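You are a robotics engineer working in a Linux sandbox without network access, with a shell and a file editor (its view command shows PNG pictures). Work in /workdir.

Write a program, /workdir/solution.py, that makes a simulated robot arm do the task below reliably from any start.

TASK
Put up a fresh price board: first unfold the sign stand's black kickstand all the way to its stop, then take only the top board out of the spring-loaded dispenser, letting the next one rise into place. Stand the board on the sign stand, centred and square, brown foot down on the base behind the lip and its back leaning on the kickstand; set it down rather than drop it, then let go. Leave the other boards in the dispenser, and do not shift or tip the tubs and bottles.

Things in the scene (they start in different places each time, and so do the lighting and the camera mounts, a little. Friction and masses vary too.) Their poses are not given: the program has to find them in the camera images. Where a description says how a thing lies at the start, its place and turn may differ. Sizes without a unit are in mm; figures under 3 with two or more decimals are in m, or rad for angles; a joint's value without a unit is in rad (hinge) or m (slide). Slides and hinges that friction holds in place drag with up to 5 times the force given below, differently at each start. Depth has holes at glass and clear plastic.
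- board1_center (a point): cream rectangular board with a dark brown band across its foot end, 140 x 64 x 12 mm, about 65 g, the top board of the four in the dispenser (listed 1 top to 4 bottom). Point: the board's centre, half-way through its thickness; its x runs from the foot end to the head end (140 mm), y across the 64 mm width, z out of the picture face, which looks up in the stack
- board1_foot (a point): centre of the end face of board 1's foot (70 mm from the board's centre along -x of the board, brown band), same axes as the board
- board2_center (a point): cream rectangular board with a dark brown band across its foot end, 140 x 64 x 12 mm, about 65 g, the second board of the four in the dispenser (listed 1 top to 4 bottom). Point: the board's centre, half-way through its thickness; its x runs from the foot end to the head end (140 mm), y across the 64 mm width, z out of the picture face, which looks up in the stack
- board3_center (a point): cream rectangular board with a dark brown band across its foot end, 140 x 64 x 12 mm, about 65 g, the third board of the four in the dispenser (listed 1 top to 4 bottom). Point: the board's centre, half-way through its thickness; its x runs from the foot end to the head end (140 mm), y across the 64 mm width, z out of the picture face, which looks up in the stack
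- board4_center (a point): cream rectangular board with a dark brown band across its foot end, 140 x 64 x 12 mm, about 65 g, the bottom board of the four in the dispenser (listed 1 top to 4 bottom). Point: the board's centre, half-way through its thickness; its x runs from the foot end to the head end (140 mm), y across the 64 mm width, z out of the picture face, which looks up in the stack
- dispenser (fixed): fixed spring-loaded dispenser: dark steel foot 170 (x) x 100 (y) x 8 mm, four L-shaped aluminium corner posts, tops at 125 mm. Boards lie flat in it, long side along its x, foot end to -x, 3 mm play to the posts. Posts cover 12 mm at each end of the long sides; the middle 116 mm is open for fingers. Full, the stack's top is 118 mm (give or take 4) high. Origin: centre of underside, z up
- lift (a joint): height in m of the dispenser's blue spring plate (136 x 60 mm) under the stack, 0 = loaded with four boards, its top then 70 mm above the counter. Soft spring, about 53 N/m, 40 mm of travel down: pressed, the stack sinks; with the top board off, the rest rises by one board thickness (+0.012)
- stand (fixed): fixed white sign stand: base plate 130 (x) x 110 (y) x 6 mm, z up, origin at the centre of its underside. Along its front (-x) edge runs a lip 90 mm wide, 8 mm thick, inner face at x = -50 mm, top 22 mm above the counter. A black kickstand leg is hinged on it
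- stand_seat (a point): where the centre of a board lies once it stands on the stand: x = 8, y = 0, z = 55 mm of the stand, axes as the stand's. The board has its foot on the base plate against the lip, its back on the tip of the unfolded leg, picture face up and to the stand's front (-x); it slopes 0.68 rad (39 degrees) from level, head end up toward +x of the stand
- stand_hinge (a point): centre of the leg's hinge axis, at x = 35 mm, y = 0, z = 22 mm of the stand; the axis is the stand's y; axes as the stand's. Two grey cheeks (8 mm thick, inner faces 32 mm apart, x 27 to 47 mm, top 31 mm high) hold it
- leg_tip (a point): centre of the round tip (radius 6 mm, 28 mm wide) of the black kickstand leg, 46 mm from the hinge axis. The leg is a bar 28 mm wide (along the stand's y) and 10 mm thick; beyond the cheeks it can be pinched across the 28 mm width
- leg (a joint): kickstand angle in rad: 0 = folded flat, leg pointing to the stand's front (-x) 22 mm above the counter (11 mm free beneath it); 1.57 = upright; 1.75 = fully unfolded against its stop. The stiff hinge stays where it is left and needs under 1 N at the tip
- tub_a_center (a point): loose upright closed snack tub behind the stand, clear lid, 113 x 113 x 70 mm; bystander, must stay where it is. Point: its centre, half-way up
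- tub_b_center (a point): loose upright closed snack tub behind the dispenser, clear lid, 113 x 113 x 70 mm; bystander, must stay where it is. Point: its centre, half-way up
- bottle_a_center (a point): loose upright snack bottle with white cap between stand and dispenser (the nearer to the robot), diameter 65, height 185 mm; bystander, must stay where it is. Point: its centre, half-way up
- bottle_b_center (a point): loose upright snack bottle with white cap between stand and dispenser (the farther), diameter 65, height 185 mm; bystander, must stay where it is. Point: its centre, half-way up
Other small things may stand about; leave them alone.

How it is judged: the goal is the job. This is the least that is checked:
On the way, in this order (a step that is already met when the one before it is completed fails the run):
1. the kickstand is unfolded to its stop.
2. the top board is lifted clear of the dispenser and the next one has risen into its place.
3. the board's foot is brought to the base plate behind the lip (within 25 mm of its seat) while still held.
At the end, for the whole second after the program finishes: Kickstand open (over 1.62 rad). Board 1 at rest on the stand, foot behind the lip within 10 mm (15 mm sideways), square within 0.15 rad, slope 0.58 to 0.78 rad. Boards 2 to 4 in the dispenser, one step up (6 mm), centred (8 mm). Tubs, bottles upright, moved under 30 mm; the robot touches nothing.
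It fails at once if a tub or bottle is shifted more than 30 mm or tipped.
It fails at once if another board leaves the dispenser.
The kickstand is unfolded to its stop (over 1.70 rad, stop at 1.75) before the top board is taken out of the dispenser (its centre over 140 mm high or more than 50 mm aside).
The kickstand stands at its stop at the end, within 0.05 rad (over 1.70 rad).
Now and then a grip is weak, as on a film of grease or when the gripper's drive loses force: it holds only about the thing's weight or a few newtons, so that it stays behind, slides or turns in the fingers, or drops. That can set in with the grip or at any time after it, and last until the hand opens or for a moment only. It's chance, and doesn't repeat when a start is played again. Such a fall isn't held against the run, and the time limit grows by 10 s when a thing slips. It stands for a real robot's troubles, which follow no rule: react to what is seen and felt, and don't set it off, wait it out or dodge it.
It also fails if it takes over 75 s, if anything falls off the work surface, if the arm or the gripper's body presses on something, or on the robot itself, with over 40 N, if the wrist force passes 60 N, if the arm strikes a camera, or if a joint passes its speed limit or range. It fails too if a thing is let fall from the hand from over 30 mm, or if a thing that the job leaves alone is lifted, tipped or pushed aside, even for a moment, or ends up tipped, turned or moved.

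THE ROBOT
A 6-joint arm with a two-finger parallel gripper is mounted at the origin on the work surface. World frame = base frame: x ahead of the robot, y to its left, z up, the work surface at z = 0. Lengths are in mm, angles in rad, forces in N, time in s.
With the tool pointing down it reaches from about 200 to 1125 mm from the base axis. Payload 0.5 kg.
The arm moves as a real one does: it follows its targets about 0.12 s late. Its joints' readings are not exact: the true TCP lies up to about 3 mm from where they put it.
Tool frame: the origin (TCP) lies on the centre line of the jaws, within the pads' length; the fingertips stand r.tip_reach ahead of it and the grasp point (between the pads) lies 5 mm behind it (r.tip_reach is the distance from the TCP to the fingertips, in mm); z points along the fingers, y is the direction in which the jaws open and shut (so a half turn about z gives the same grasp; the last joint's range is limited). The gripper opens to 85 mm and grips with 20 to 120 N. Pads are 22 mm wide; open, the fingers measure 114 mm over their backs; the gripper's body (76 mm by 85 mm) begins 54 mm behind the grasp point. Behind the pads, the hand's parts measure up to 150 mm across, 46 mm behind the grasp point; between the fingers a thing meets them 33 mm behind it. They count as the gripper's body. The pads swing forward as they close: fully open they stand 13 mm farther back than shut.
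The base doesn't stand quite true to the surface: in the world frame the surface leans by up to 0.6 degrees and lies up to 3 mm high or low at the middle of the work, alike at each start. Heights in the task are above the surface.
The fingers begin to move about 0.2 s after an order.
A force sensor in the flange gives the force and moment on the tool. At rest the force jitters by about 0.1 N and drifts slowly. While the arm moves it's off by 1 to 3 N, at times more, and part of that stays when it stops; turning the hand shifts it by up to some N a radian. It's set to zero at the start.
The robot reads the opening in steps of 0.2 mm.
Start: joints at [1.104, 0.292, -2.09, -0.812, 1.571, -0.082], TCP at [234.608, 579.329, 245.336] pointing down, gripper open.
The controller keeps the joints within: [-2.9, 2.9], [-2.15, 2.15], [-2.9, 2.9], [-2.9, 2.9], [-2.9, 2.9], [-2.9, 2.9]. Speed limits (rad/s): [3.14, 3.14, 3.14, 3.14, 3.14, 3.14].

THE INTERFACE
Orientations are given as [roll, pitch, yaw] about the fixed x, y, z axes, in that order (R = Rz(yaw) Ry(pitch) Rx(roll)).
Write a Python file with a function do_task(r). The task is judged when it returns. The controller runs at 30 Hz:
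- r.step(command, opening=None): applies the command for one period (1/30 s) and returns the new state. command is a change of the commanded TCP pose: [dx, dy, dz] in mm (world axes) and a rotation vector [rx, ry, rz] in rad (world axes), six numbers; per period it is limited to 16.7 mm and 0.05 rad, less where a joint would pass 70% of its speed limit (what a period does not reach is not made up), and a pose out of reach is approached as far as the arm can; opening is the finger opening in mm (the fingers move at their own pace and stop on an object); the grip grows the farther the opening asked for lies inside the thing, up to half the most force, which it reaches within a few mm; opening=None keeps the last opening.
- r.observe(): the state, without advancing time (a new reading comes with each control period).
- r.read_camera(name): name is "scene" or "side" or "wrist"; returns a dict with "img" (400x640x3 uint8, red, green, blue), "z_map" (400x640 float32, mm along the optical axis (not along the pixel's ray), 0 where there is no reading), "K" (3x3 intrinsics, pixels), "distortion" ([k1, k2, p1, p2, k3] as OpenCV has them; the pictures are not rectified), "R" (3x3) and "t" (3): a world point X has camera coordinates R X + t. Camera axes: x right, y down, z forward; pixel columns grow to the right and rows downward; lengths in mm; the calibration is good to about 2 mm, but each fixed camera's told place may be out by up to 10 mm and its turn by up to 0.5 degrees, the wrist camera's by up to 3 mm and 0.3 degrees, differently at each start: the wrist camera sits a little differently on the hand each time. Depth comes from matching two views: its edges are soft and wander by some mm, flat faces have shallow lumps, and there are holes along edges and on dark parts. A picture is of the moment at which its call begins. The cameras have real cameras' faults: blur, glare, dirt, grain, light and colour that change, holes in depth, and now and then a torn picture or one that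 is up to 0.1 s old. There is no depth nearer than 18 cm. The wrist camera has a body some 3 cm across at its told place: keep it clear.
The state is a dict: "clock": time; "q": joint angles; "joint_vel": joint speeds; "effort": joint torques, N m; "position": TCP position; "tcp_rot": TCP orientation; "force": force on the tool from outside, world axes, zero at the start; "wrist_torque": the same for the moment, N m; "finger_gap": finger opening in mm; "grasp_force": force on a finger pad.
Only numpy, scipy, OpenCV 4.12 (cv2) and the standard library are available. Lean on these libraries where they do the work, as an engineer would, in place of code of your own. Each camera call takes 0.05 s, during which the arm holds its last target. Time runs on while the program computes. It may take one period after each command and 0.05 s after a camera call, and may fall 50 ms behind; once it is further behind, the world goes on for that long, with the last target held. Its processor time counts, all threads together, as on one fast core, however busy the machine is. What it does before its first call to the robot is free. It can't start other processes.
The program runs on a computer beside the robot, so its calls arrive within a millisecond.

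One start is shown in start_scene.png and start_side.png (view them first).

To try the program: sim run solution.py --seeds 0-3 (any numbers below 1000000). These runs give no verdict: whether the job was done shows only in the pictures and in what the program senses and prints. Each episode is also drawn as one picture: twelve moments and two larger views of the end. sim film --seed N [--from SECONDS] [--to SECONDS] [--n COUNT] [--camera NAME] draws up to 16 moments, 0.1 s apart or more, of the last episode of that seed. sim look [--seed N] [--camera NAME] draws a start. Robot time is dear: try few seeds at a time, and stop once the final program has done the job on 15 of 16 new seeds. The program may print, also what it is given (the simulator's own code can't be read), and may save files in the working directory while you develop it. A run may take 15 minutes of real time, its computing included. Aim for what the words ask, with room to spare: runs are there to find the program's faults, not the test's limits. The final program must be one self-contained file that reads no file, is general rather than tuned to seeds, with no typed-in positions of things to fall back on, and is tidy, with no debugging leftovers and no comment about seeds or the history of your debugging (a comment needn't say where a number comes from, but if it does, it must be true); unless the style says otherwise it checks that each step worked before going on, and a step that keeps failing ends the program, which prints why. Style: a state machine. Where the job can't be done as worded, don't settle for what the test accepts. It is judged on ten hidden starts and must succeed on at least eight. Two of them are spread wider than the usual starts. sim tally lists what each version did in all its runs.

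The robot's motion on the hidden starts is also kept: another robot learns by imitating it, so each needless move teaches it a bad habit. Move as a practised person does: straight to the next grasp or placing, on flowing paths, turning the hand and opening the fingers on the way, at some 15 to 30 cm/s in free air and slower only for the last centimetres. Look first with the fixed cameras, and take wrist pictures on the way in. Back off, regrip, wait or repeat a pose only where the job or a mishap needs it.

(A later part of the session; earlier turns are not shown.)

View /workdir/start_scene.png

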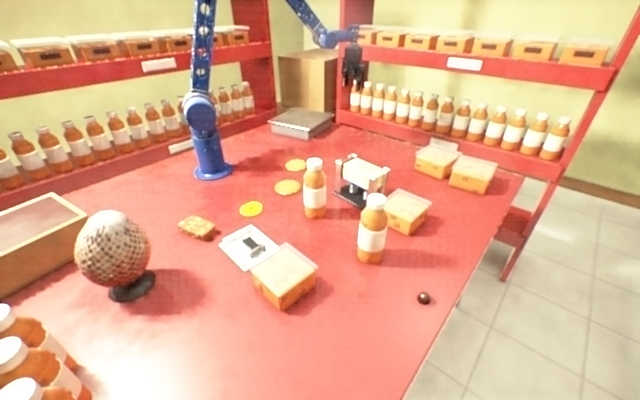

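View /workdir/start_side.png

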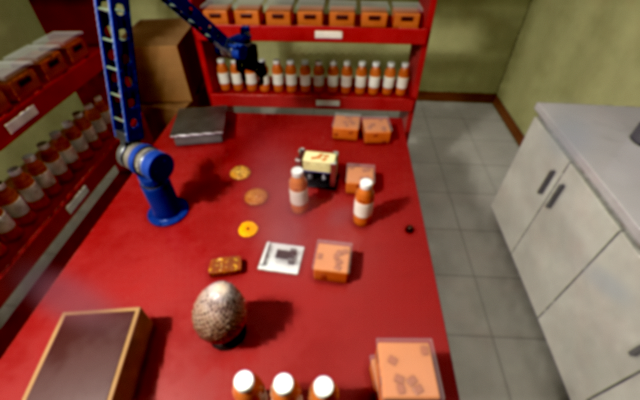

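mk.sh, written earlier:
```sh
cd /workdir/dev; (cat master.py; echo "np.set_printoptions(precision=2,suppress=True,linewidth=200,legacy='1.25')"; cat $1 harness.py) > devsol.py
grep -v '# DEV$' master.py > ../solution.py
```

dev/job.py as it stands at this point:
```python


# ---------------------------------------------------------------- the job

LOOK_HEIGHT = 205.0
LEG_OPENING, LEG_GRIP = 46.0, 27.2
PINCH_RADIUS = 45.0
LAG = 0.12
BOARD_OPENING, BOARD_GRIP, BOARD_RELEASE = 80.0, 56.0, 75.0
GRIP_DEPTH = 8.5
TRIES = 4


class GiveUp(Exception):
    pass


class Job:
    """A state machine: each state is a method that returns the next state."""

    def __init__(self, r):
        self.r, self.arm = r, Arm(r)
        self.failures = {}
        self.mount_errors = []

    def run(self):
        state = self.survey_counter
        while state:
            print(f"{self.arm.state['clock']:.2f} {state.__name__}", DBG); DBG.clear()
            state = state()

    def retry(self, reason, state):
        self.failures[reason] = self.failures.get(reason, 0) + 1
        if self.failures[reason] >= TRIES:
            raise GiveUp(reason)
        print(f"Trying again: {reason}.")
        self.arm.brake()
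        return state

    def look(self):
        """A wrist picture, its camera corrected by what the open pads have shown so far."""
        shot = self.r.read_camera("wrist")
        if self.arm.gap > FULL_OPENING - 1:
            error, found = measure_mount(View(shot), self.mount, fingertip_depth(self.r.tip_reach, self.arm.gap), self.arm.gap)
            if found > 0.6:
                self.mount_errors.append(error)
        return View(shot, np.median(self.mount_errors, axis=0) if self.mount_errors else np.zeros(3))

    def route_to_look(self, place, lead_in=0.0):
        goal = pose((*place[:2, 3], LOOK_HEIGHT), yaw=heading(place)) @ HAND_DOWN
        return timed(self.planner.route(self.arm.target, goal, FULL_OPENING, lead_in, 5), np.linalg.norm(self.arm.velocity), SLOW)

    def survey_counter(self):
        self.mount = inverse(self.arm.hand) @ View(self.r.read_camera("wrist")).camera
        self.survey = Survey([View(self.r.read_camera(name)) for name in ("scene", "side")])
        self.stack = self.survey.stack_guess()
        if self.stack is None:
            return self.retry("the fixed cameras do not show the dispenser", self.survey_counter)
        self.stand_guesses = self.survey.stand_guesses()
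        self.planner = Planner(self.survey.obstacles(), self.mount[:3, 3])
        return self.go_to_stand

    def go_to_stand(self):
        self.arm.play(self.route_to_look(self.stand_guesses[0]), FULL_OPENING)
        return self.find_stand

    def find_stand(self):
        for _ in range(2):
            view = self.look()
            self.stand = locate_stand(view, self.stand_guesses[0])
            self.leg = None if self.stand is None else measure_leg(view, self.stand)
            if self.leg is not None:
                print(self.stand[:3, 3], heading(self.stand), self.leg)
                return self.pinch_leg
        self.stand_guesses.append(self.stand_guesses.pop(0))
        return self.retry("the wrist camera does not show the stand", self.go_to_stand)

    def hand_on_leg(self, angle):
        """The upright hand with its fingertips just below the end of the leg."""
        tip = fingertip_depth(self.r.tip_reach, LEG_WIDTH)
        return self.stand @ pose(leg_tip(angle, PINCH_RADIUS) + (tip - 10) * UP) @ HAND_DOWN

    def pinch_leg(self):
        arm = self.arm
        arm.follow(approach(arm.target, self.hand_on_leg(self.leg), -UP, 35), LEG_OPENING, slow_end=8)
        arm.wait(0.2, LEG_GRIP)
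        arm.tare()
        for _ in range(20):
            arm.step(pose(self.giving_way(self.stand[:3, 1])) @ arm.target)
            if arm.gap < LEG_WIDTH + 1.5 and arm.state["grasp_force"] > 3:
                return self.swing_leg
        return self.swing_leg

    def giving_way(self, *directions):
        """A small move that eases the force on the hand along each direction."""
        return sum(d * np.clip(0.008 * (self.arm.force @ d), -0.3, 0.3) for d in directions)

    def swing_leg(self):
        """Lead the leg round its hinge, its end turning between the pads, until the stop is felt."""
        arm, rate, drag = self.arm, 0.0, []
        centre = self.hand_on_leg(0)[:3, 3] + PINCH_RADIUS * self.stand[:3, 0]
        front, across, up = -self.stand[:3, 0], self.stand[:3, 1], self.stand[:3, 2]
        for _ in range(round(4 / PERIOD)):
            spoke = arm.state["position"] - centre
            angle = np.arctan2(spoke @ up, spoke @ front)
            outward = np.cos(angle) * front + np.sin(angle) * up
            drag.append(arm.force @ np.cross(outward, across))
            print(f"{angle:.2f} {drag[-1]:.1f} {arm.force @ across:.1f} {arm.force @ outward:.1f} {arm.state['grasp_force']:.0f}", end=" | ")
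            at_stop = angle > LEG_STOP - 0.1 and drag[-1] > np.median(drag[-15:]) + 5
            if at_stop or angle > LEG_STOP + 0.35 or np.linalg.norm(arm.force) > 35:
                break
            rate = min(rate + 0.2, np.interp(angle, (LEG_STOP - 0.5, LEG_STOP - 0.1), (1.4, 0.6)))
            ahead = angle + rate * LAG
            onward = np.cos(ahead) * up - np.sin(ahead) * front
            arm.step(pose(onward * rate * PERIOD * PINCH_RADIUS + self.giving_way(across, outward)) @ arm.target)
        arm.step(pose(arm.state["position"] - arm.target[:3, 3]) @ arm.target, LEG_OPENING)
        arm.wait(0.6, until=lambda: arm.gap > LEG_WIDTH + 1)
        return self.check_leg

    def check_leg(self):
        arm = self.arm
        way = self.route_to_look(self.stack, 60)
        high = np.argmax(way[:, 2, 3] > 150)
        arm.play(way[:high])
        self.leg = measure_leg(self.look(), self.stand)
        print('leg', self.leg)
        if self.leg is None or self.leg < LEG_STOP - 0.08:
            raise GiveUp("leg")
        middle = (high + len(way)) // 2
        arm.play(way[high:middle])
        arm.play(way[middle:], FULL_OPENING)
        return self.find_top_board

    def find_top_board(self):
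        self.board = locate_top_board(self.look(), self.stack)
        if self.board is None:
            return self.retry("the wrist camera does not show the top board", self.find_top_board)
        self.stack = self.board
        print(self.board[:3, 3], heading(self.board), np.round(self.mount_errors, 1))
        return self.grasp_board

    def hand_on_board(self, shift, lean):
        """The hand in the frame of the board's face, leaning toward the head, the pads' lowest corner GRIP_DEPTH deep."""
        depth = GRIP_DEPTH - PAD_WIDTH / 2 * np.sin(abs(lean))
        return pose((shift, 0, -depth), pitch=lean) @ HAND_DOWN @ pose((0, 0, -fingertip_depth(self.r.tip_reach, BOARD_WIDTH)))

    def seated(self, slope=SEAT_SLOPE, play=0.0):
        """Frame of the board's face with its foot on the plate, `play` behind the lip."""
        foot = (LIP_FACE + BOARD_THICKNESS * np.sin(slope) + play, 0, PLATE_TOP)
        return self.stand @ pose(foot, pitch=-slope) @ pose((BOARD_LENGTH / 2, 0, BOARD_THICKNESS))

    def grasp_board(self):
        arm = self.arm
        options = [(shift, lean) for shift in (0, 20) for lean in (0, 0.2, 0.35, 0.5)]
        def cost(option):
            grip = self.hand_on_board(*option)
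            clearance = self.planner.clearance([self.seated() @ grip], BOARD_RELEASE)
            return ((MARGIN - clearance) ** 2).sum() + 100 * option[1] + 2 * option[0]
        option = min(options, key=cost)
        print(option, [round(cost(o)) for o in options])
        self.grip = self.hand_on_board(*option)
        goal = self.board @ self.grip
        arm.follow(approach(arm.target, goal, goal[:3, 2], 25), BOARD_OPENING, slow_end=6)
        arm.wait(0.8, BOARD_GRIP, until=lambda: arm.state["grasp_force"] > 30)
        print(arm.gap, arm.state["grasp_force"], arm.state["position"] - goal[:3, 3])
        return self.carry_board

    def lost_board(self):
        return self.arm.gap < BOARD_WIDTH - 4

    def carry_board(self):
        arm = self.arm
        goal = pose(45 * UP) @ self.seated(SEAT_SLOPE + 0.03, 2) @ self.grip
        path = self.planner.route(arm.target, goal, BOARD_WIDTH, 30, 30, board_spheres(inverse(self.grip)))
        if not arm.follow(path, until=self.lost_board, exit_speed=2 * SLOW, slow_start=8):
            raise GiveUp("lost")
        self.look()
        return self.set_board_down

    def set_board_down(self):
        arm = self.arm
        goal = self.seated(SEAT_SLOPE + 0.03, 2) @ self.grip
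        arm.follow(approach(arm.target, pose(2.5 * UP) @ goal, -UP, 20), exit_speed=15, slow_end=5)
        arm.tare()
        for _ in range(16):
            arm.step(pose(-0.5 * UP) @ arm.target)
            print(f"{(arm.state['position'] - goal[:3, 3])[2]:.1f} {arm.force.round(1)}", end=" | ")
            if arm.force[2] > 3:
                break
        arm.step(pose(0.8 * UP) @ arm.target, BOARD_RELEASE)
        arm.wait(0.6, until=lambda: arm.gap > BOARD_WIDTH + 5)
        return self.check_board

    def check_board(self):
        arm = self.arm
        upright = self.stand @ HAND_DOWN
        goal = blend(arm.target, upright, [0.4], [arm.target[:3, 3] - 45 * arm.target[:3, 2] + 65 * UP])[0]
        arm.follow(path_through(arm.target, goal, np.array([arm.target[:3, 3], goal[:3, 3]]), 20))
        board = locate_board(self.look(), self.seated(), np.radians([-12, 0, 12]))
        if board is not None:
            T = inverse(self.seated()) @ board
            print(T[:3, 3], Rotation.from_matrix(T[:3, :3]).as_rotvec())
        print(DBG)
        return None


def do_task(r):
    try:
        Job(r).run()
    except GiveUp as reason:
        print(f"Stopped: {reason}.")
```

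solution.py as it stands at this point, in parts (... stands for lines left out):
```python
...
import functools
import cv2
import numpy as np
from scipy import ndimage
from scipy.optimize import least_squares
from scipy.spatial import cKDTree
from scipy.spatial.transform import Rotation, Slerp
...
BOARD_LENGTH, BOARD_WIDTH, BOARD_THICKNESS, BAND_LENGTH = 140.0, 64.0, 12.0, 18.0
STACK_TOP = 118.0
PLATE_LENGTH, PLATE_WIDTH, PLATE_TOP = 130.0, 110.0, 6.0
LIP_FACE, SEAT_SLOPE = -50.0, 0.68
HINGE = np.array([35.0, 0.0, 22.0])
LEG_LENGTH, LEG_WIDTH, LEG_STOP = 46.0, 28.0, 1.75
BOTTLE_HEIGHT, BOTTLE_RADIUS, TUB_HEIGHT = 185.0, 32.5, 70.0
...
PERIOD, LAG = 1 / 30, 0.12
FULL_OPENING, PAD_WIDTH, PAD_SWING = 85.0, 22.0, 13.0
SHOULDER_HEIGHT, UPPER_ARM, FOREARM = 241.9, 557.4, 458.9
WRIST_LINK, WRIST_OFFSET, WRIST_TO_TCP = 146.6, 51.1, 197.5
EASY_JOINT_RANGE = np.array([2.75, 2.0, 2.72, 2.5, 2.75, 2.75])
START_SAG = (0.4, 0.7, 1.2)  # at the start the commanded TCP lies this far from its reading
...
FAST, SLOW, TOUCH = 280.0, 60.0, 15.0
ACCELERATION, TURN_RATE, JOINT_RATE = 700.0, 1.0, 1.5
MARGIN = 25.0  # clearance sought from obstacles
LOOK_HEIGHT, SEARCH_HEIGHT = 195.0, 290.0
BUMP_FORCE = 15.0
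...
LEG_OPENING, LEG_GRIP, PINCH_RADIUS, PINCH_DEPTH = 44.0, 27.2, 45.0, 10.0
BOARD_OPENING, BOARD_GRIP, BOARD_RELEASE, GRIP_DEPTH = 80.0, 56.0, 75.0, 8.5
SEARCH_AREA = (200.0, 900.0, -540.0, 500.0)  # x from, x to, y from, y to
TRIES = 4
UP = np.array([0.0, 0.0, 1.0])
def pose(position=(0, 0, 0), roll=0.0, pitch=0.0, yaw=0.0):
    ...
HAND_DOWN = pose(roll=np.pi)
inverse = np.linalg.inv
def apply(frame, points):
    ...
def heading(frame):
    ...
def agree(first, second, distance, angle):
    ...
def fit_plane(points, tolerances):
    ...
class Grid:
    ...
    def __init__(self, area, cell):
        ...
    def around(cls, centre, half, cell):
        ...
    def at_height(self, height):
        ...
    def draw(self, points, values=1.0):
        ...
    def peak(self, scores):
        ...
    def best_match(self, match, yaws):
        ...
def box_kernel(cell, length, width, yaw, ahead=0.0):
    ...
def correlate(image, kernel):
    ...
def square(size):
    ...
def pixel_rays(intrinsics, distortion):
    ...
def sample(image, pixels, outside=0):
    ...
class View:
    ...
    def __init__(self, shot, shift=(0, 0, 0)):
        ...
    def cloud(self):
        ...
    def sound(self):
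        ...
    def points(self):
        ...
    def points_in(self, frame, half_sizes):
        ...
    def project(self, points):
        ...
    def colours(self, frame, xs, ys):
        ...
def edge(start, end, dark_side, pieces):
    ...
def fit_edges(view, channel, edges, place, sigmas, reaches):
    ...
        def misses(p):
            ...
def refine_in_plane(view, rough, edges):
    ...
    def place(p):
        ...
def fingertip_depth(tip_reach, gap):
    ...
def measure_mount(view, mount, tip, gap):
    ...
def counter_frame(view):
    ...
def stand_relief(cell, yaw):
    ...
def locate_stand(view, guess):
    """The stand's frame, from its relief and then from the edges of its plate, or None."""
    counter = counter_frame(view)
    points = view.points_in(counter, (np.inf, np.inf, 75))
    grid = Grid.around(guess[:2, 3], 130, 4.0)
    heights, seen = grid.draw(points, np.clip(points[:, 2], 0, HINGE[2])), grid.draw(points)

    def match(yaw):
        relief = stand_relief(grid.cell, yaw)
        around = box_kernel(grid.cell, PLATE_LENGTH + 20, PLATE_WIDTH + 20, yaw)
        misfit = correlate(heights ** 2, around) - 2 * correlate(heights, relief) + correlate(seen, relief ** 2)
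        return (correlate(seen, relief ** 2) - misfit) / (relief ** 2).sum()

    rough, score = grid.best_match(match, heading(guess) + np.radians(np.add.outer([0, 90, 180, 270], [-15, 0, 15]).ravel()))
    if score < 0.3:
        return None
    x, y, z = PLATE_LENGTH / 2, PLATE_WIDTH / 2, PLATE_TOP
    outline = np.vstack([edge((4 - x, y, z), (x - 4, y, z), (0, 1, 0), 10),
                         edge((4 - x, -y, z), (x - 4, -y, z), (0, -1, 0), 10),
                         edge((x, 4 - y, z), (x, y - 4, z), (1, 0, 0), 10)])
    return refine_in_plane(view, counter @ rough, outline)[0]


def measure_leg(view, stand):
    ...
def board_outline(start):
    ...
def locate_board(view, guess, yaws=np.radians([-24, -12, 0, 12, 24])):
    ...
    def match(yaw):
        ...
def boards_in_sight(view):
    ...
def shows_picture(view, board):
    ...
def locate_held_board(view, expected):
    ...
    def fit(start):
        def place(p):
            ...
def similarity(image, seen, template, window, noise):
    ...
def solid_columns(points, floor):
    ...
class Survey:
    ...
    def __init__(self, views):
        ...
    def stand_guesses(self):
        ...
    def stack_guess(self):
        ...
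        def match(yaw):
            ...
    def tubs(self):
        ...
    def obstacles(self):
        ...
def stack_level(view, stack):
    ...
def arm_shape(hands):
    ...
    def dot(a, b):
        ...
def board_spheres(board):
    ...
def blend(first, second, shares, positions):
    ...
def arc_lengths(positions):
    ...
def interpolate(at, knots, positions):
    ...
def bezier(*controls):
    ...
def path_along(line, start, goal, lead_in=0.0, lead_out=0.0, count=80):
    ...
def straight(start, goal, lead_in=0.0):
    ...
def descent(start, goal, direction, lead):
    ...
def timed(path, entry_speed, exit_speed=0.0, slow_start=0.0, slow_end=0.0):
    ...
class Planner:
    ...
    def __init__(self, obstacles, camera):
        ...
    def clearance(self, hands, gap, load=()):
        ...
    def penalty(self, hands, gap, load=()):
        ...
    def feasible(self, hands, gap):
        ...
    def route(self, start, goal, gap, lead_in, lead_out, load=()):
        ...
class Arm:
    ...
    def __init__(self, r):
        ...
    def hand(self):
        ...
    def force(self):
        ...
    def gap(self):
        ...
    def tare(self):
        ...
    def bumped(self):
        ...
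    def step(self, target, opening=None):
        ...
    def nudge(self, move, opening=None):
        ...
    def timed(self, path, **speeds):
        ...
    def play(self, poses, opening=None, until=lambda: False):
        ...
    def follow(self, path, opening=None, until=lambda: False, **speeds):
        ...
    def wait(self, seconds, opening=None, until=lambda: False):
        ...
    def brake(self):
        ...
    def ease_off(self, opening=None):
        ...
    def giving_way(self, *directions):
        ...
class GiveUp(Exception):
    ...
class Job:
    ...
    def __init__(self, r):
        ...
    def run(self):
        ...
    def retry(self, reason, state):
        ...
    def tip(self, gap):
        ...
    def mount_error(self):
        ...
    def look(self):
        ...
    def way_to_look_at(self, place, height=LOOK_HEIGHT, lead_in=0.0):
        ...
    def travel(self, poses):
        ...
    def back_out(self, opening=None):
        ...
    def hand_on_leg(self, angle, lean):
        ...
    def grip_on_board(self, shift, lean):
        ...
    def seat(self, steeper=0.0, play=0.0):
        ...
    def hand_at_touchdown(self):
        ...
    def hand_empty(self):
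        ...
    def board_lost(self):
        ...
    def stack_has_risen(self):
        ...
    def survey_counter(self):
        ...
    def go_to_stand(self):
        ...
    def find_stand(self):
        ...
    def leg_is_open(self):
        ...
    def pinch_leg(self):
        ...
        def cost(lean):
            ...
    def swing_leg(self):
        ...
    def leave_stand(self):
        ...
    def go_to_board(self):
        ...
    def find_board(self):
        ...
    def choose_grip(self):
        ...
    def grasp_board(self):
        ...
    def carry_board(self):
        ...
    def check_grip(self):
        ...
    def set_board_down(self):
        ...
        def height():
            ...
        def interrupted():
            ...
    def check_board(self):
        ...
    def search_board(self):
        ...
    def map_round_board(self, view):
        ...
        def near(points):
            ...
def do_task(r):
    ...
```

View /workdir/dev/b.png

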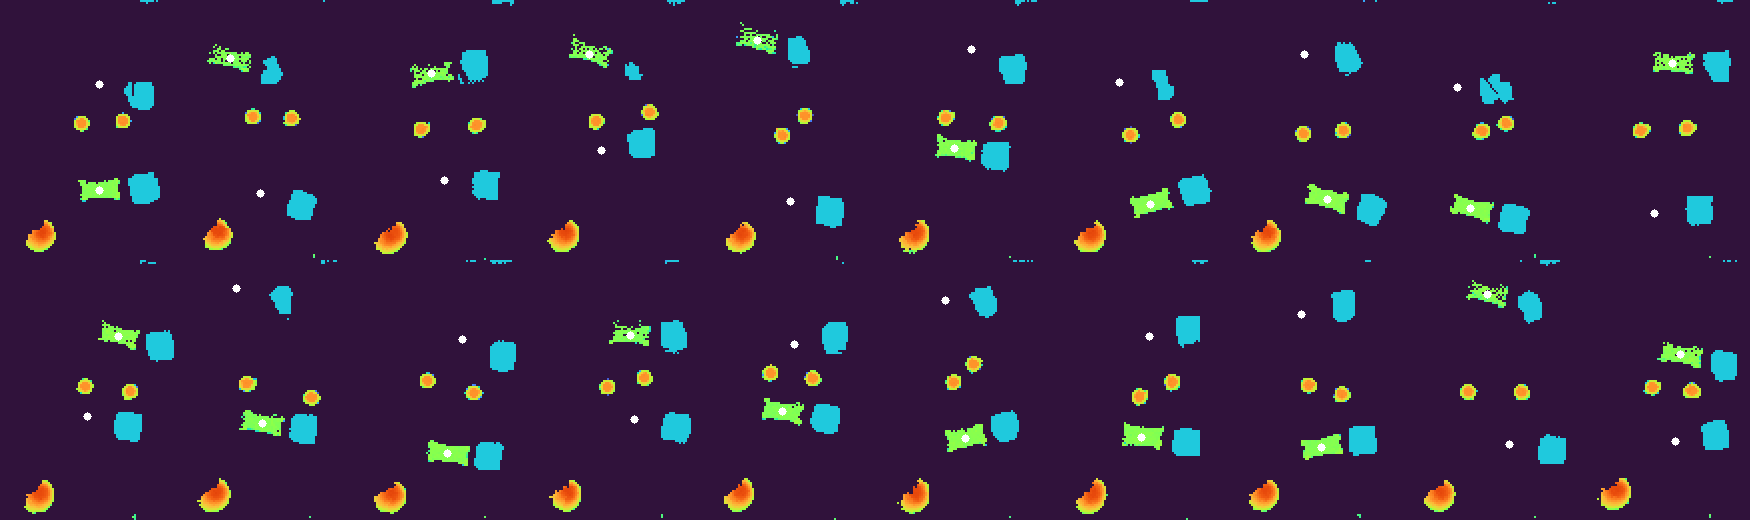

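```bash
cd /workdir/dev; python3 - <<'E'
s=open('master.py').read()
s=s.replace("""        misfit = correlate(heights ** 2, around) - 2 * correlate(heights, relief) + correlate(seen, relief ** 2)
        return (correlate(seen, relief ** 2) - misfit) / (relief ** 2).sum()
""","""        return (2 * correlate(heights, relief) - correlate(heights ** 2, around)) / (relief ** 2).sum()
""").replace("heights, seen = grid.draw(points, np.clip(points[:, 2], 0, HINGE[2])), grid.draw(points)","heights = grid.draw(points, np.clip(points[:, 2], 0, HINGE[2]))")
s=s.replace("""{state.__name__}", DBG)""","""{state.__name__}", {k: np.round(np.array(v, float), 2).tolist() for k, v in DBG.items()})""")
open('master.py','w').write(s)
E
sh mk.sh; cd ..; sim run dev/devsol.py --seeds 1,2,4,5 | sed 's/peaks.*limit)://'
```

```text
seed 1: ran (15.62 s, 0.17 s of it while the program computed)
   {'wrist_N': 19.67, 'joint_speed': 0.47}
  printed:
    0.00 survey_counter {}
    0.00 go_to_stand {'sg': [2.75, 1.56, 1.48, 1.45]}
    2.52 find_stand {'clear': 25.0}
      stand [474.14 163.53  -0.02] -0.05 0.42
    2.52 pinch_leg {'score': 0.79, 'found': 1.0, 'par': [0.09, 1.54, -0.0], 'legcost': 0.54, 'n': 215.0}
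      lean 0.0 25.0
    3.83 swing_leg {}
    5.70 leave_stand {'swing': [1.81, 5.8, 14.1], 'rad': 15.0}
      leg 1.749999999999999
    8.45 find_board {'clear': 25.0, 'legcost': 0.52, 'n': 153.0}
      board [ 597.8  -311.14  118.9 ] 0.28 [0.01 0.01 1.  ] 117.8 [[2.0, -2.5, 0.0], [2.0, -2.8, 0.6]]
    8.45 grasp_board {'score': 0.93, 'found': 1.0, 'par': [-0.29, 1.71, 0.01]}
      grip [45.    0.    0.15] 25.0
      grasp 62.8 34 [ 0.25 -0.56  0.38]
    9.50 carry_board {}
      risen scene -5.285738932096407 -5.58814454185061
    12.22 check_grip {'clear': 25.0}
      moved in hand [ 0.94  0.   -2.34] [ 0.   -0.02  0.  ]
    12.22 set_board_down {'held': [0.94, -2.34, -0.02], 'found': 0.81}
      touch -1.7 [ 0.58 -0.56  3.37]
    13.37 check_board {}
      FINAL [ 1.3   0.64 -0.04] [ 0.  0. -0.] {'score': 0.9238393, 'found': 0.9230769230769231, 'par': array([ 3.3 , -1.36, -0.  ])}
    The board stands on the stand.
    log 57331
seed 2: ran (17.27 s, 0.17 s of it while the program computed)
   {'wrist_N': 24.43, 'joint_speed': 0.46}
  printed:
    0.00 survey_counter {}
    0.00 go_to_stand {'sg': [3.72, 1.67, 1.57, 1.52]}
    3.99 find_stand {'clear': 25.0}
      stand [ 532.11 -288.02    0.75] -0.27 0.31
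    3.99 pinch_leg {'score': 0.8, 'found': 1.0, 'par': [-0.41, 1.92, -0.01], 'legcost': 0.58, 'n': 219.0}
      lean 0.0 25.0
    5.31 swing_leg {}
    6.97 leave_stand {'swing': [1.75, 4.4, 17.2], 'rad': 25.0}
      leg 1.759999999999999
    10.06 find_board {'clear': 25.0, 'legcost': 0.5, 'n': 135.0}
      board [417.25 261.43 116.85] -0.25 [0.01 0.01 1.  ] 117.9 [[-0.5, -3.5, -0.8], [-0.5, -3.5, -0.7], [-0.5, -3.6, -0.8]]
    10.06 grasp_board {'score': 0.92, 'found': 0.81, 'par': [2.08, 2.29, 0.01]}
      grip [0. 0. 0.] 25.0
      grasp 62.8 36 [0.12 0.79 0.68]
    11.12 carry_board {}
      risen scene -1.125246652415143 -0.8026032253646065
    14.11 check_grip {'clear': 25.0}
    14.11 set_board_down {'held': [1.18, -1.95, -0.01], 'found': 0.57}
      touch 2.1 [ 0.29 -0.06  3.55]
    15.03 check_board {}
      FINAL [ 0.92 -2.31  0.41] [-0.    0.   -0.01] {'score': 0.9228571, 'found': 0.7692307692307693, 'par': array([ 2.92, -0.31, -0.01])}
    The board stands on the stand.
    log 41637
seed 4: ran (15.94 s, 0.16 s of it while the program computed)
   {'wrist_N': 21.22, 'joint_speed': 0.48}
  printed:
    0.00 survey_counter {}
    0.00 go_to_stand {'sg': [3.74, 2.08, 1.57, 1.4]}
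    3.51 find_stand {'clear': 25.0}
      stand [ 555.43 -133.26    0.86] -0.19 0.38
    3.51 pinch_leg {'score': 0.78, 'found': 1.0, 'par': [-2.24, -1.76, 0.01], 'legcost': 0.55, 'n': 219.0}
      lean 0.0 25.0
    4.83 swing_leg {}
    6.56 leave_stand {'swing': [1.78, 4.3, 18.7], 'rad': 22.0}
      leg 1.759999999999999
    8.78 find_board {'clear': 25.0, 'legcost': 0.47, 'n': 158.0}
      board [681.   200.99 118.04] -0.25 [0.01 0.01 1.  ] 119.4 [[-0.0, -0.2, -1.8], [-0.1, 0.0, -1.7]]
    8.78 grasp_board {'score': 0.94, 'found': 1.0, 'par': [-1.04, 0.2, 0.01]}
      grip [44.24  0.    0.  ] 19.0
      grasp 62.8 35 [1.48 0.06 1.07]
    9.82 carry_board {}
      risen scene 4.551325406787754 3.1663842755144316
    12.28 check_grip {'clear': 20.0}
    12.28 set_board_down {'held': [-1.12, -2.01, -0.0], 'found': 1.0}
      touch 1.7 [0.82 0.24 4.52]
    13.26 check_board {}
      FINAL [ 1.46 -0.28 -0.15] [-0.   -0.   -0.01] {'score': 0.9047321, 'found': 0.6923076923076923, 'par': array([ 3.46, -2.28, -0.01])}
    The board stands on the stand.
    log 33260
seed 5: ran (15.36 s, 0.17 s of it while the program computed)
   {'wrist_N': 20.05, 'joint_speed': 0.45}
  printed:
    0.00 survey_counter {}
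    0.00 go_to_stand {'sg': [2.08, 1.81, 1.63, 1.43]}
    2.89 find_stand {'clear': 25.0}
      stand [649.07 168.1   -0.17] -0.28 0.4
    2.89 pinch_leg {'score': 0.76, 'found': 1.0, 'par': [0.63, 2.29, -0.07], 'legcost': 0.63, 'n': 188.0}
      lean 0.0 25.0
    4.21 swing_leg {}
    6.08 leave_stand {'swing': [1.81, 4.3, 16.9], 'rad': 21.0}
      leg 1.7399999999999989
    8.66 find_board {'clear': 25.0, 'legcost': 0.64, 'n': 131.0}
      board [ 589.07 -271.68  119.88] -0.13 [0.01 0.01 1.  ] 118.0 [[-0.7, 0.8, -0.5], [-0.8, 1.0, 0.0]]
    8.66 grasp_board {'score': 0.92, 'found': 1.0, 'par': [0.62, 2.2, -0.03]}
      grip [0. 0. 0.] 25.0
      grasp 62.8 36 [ 0.26 -0.34  0.24]
    9.68 carry_board {}
      risen scene 2.2000947708164915 1.5206899049386706
    12.12 check_grip {'clear': 23.0}
    12.12 set_board_down {'held': [0.17, -1.74, -0.0], 'found': 1.0}
      touch 0.5 [-2.46  0.12  5.42]
    13.14 check_board {}
      FINAL [-0.15  2.22  0.24] [-0.  0. -0.] {'score': 0.925, 'found': 1.0, 'par': array([ 1.85,  0.22, -0.  ])}
    The board stands on the stand.
    log 61691
seed 1 drawn, picture: /workdir/pics/film_40_1.png
seed 2 drawn, picture: /workdir/pics/film_40_2.png
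seed 4 drawn, picture: /workdir/pics/film_40_4.png
seed 5 drawn, picture: /workdir/pics/film_40_5.png
4 run
```

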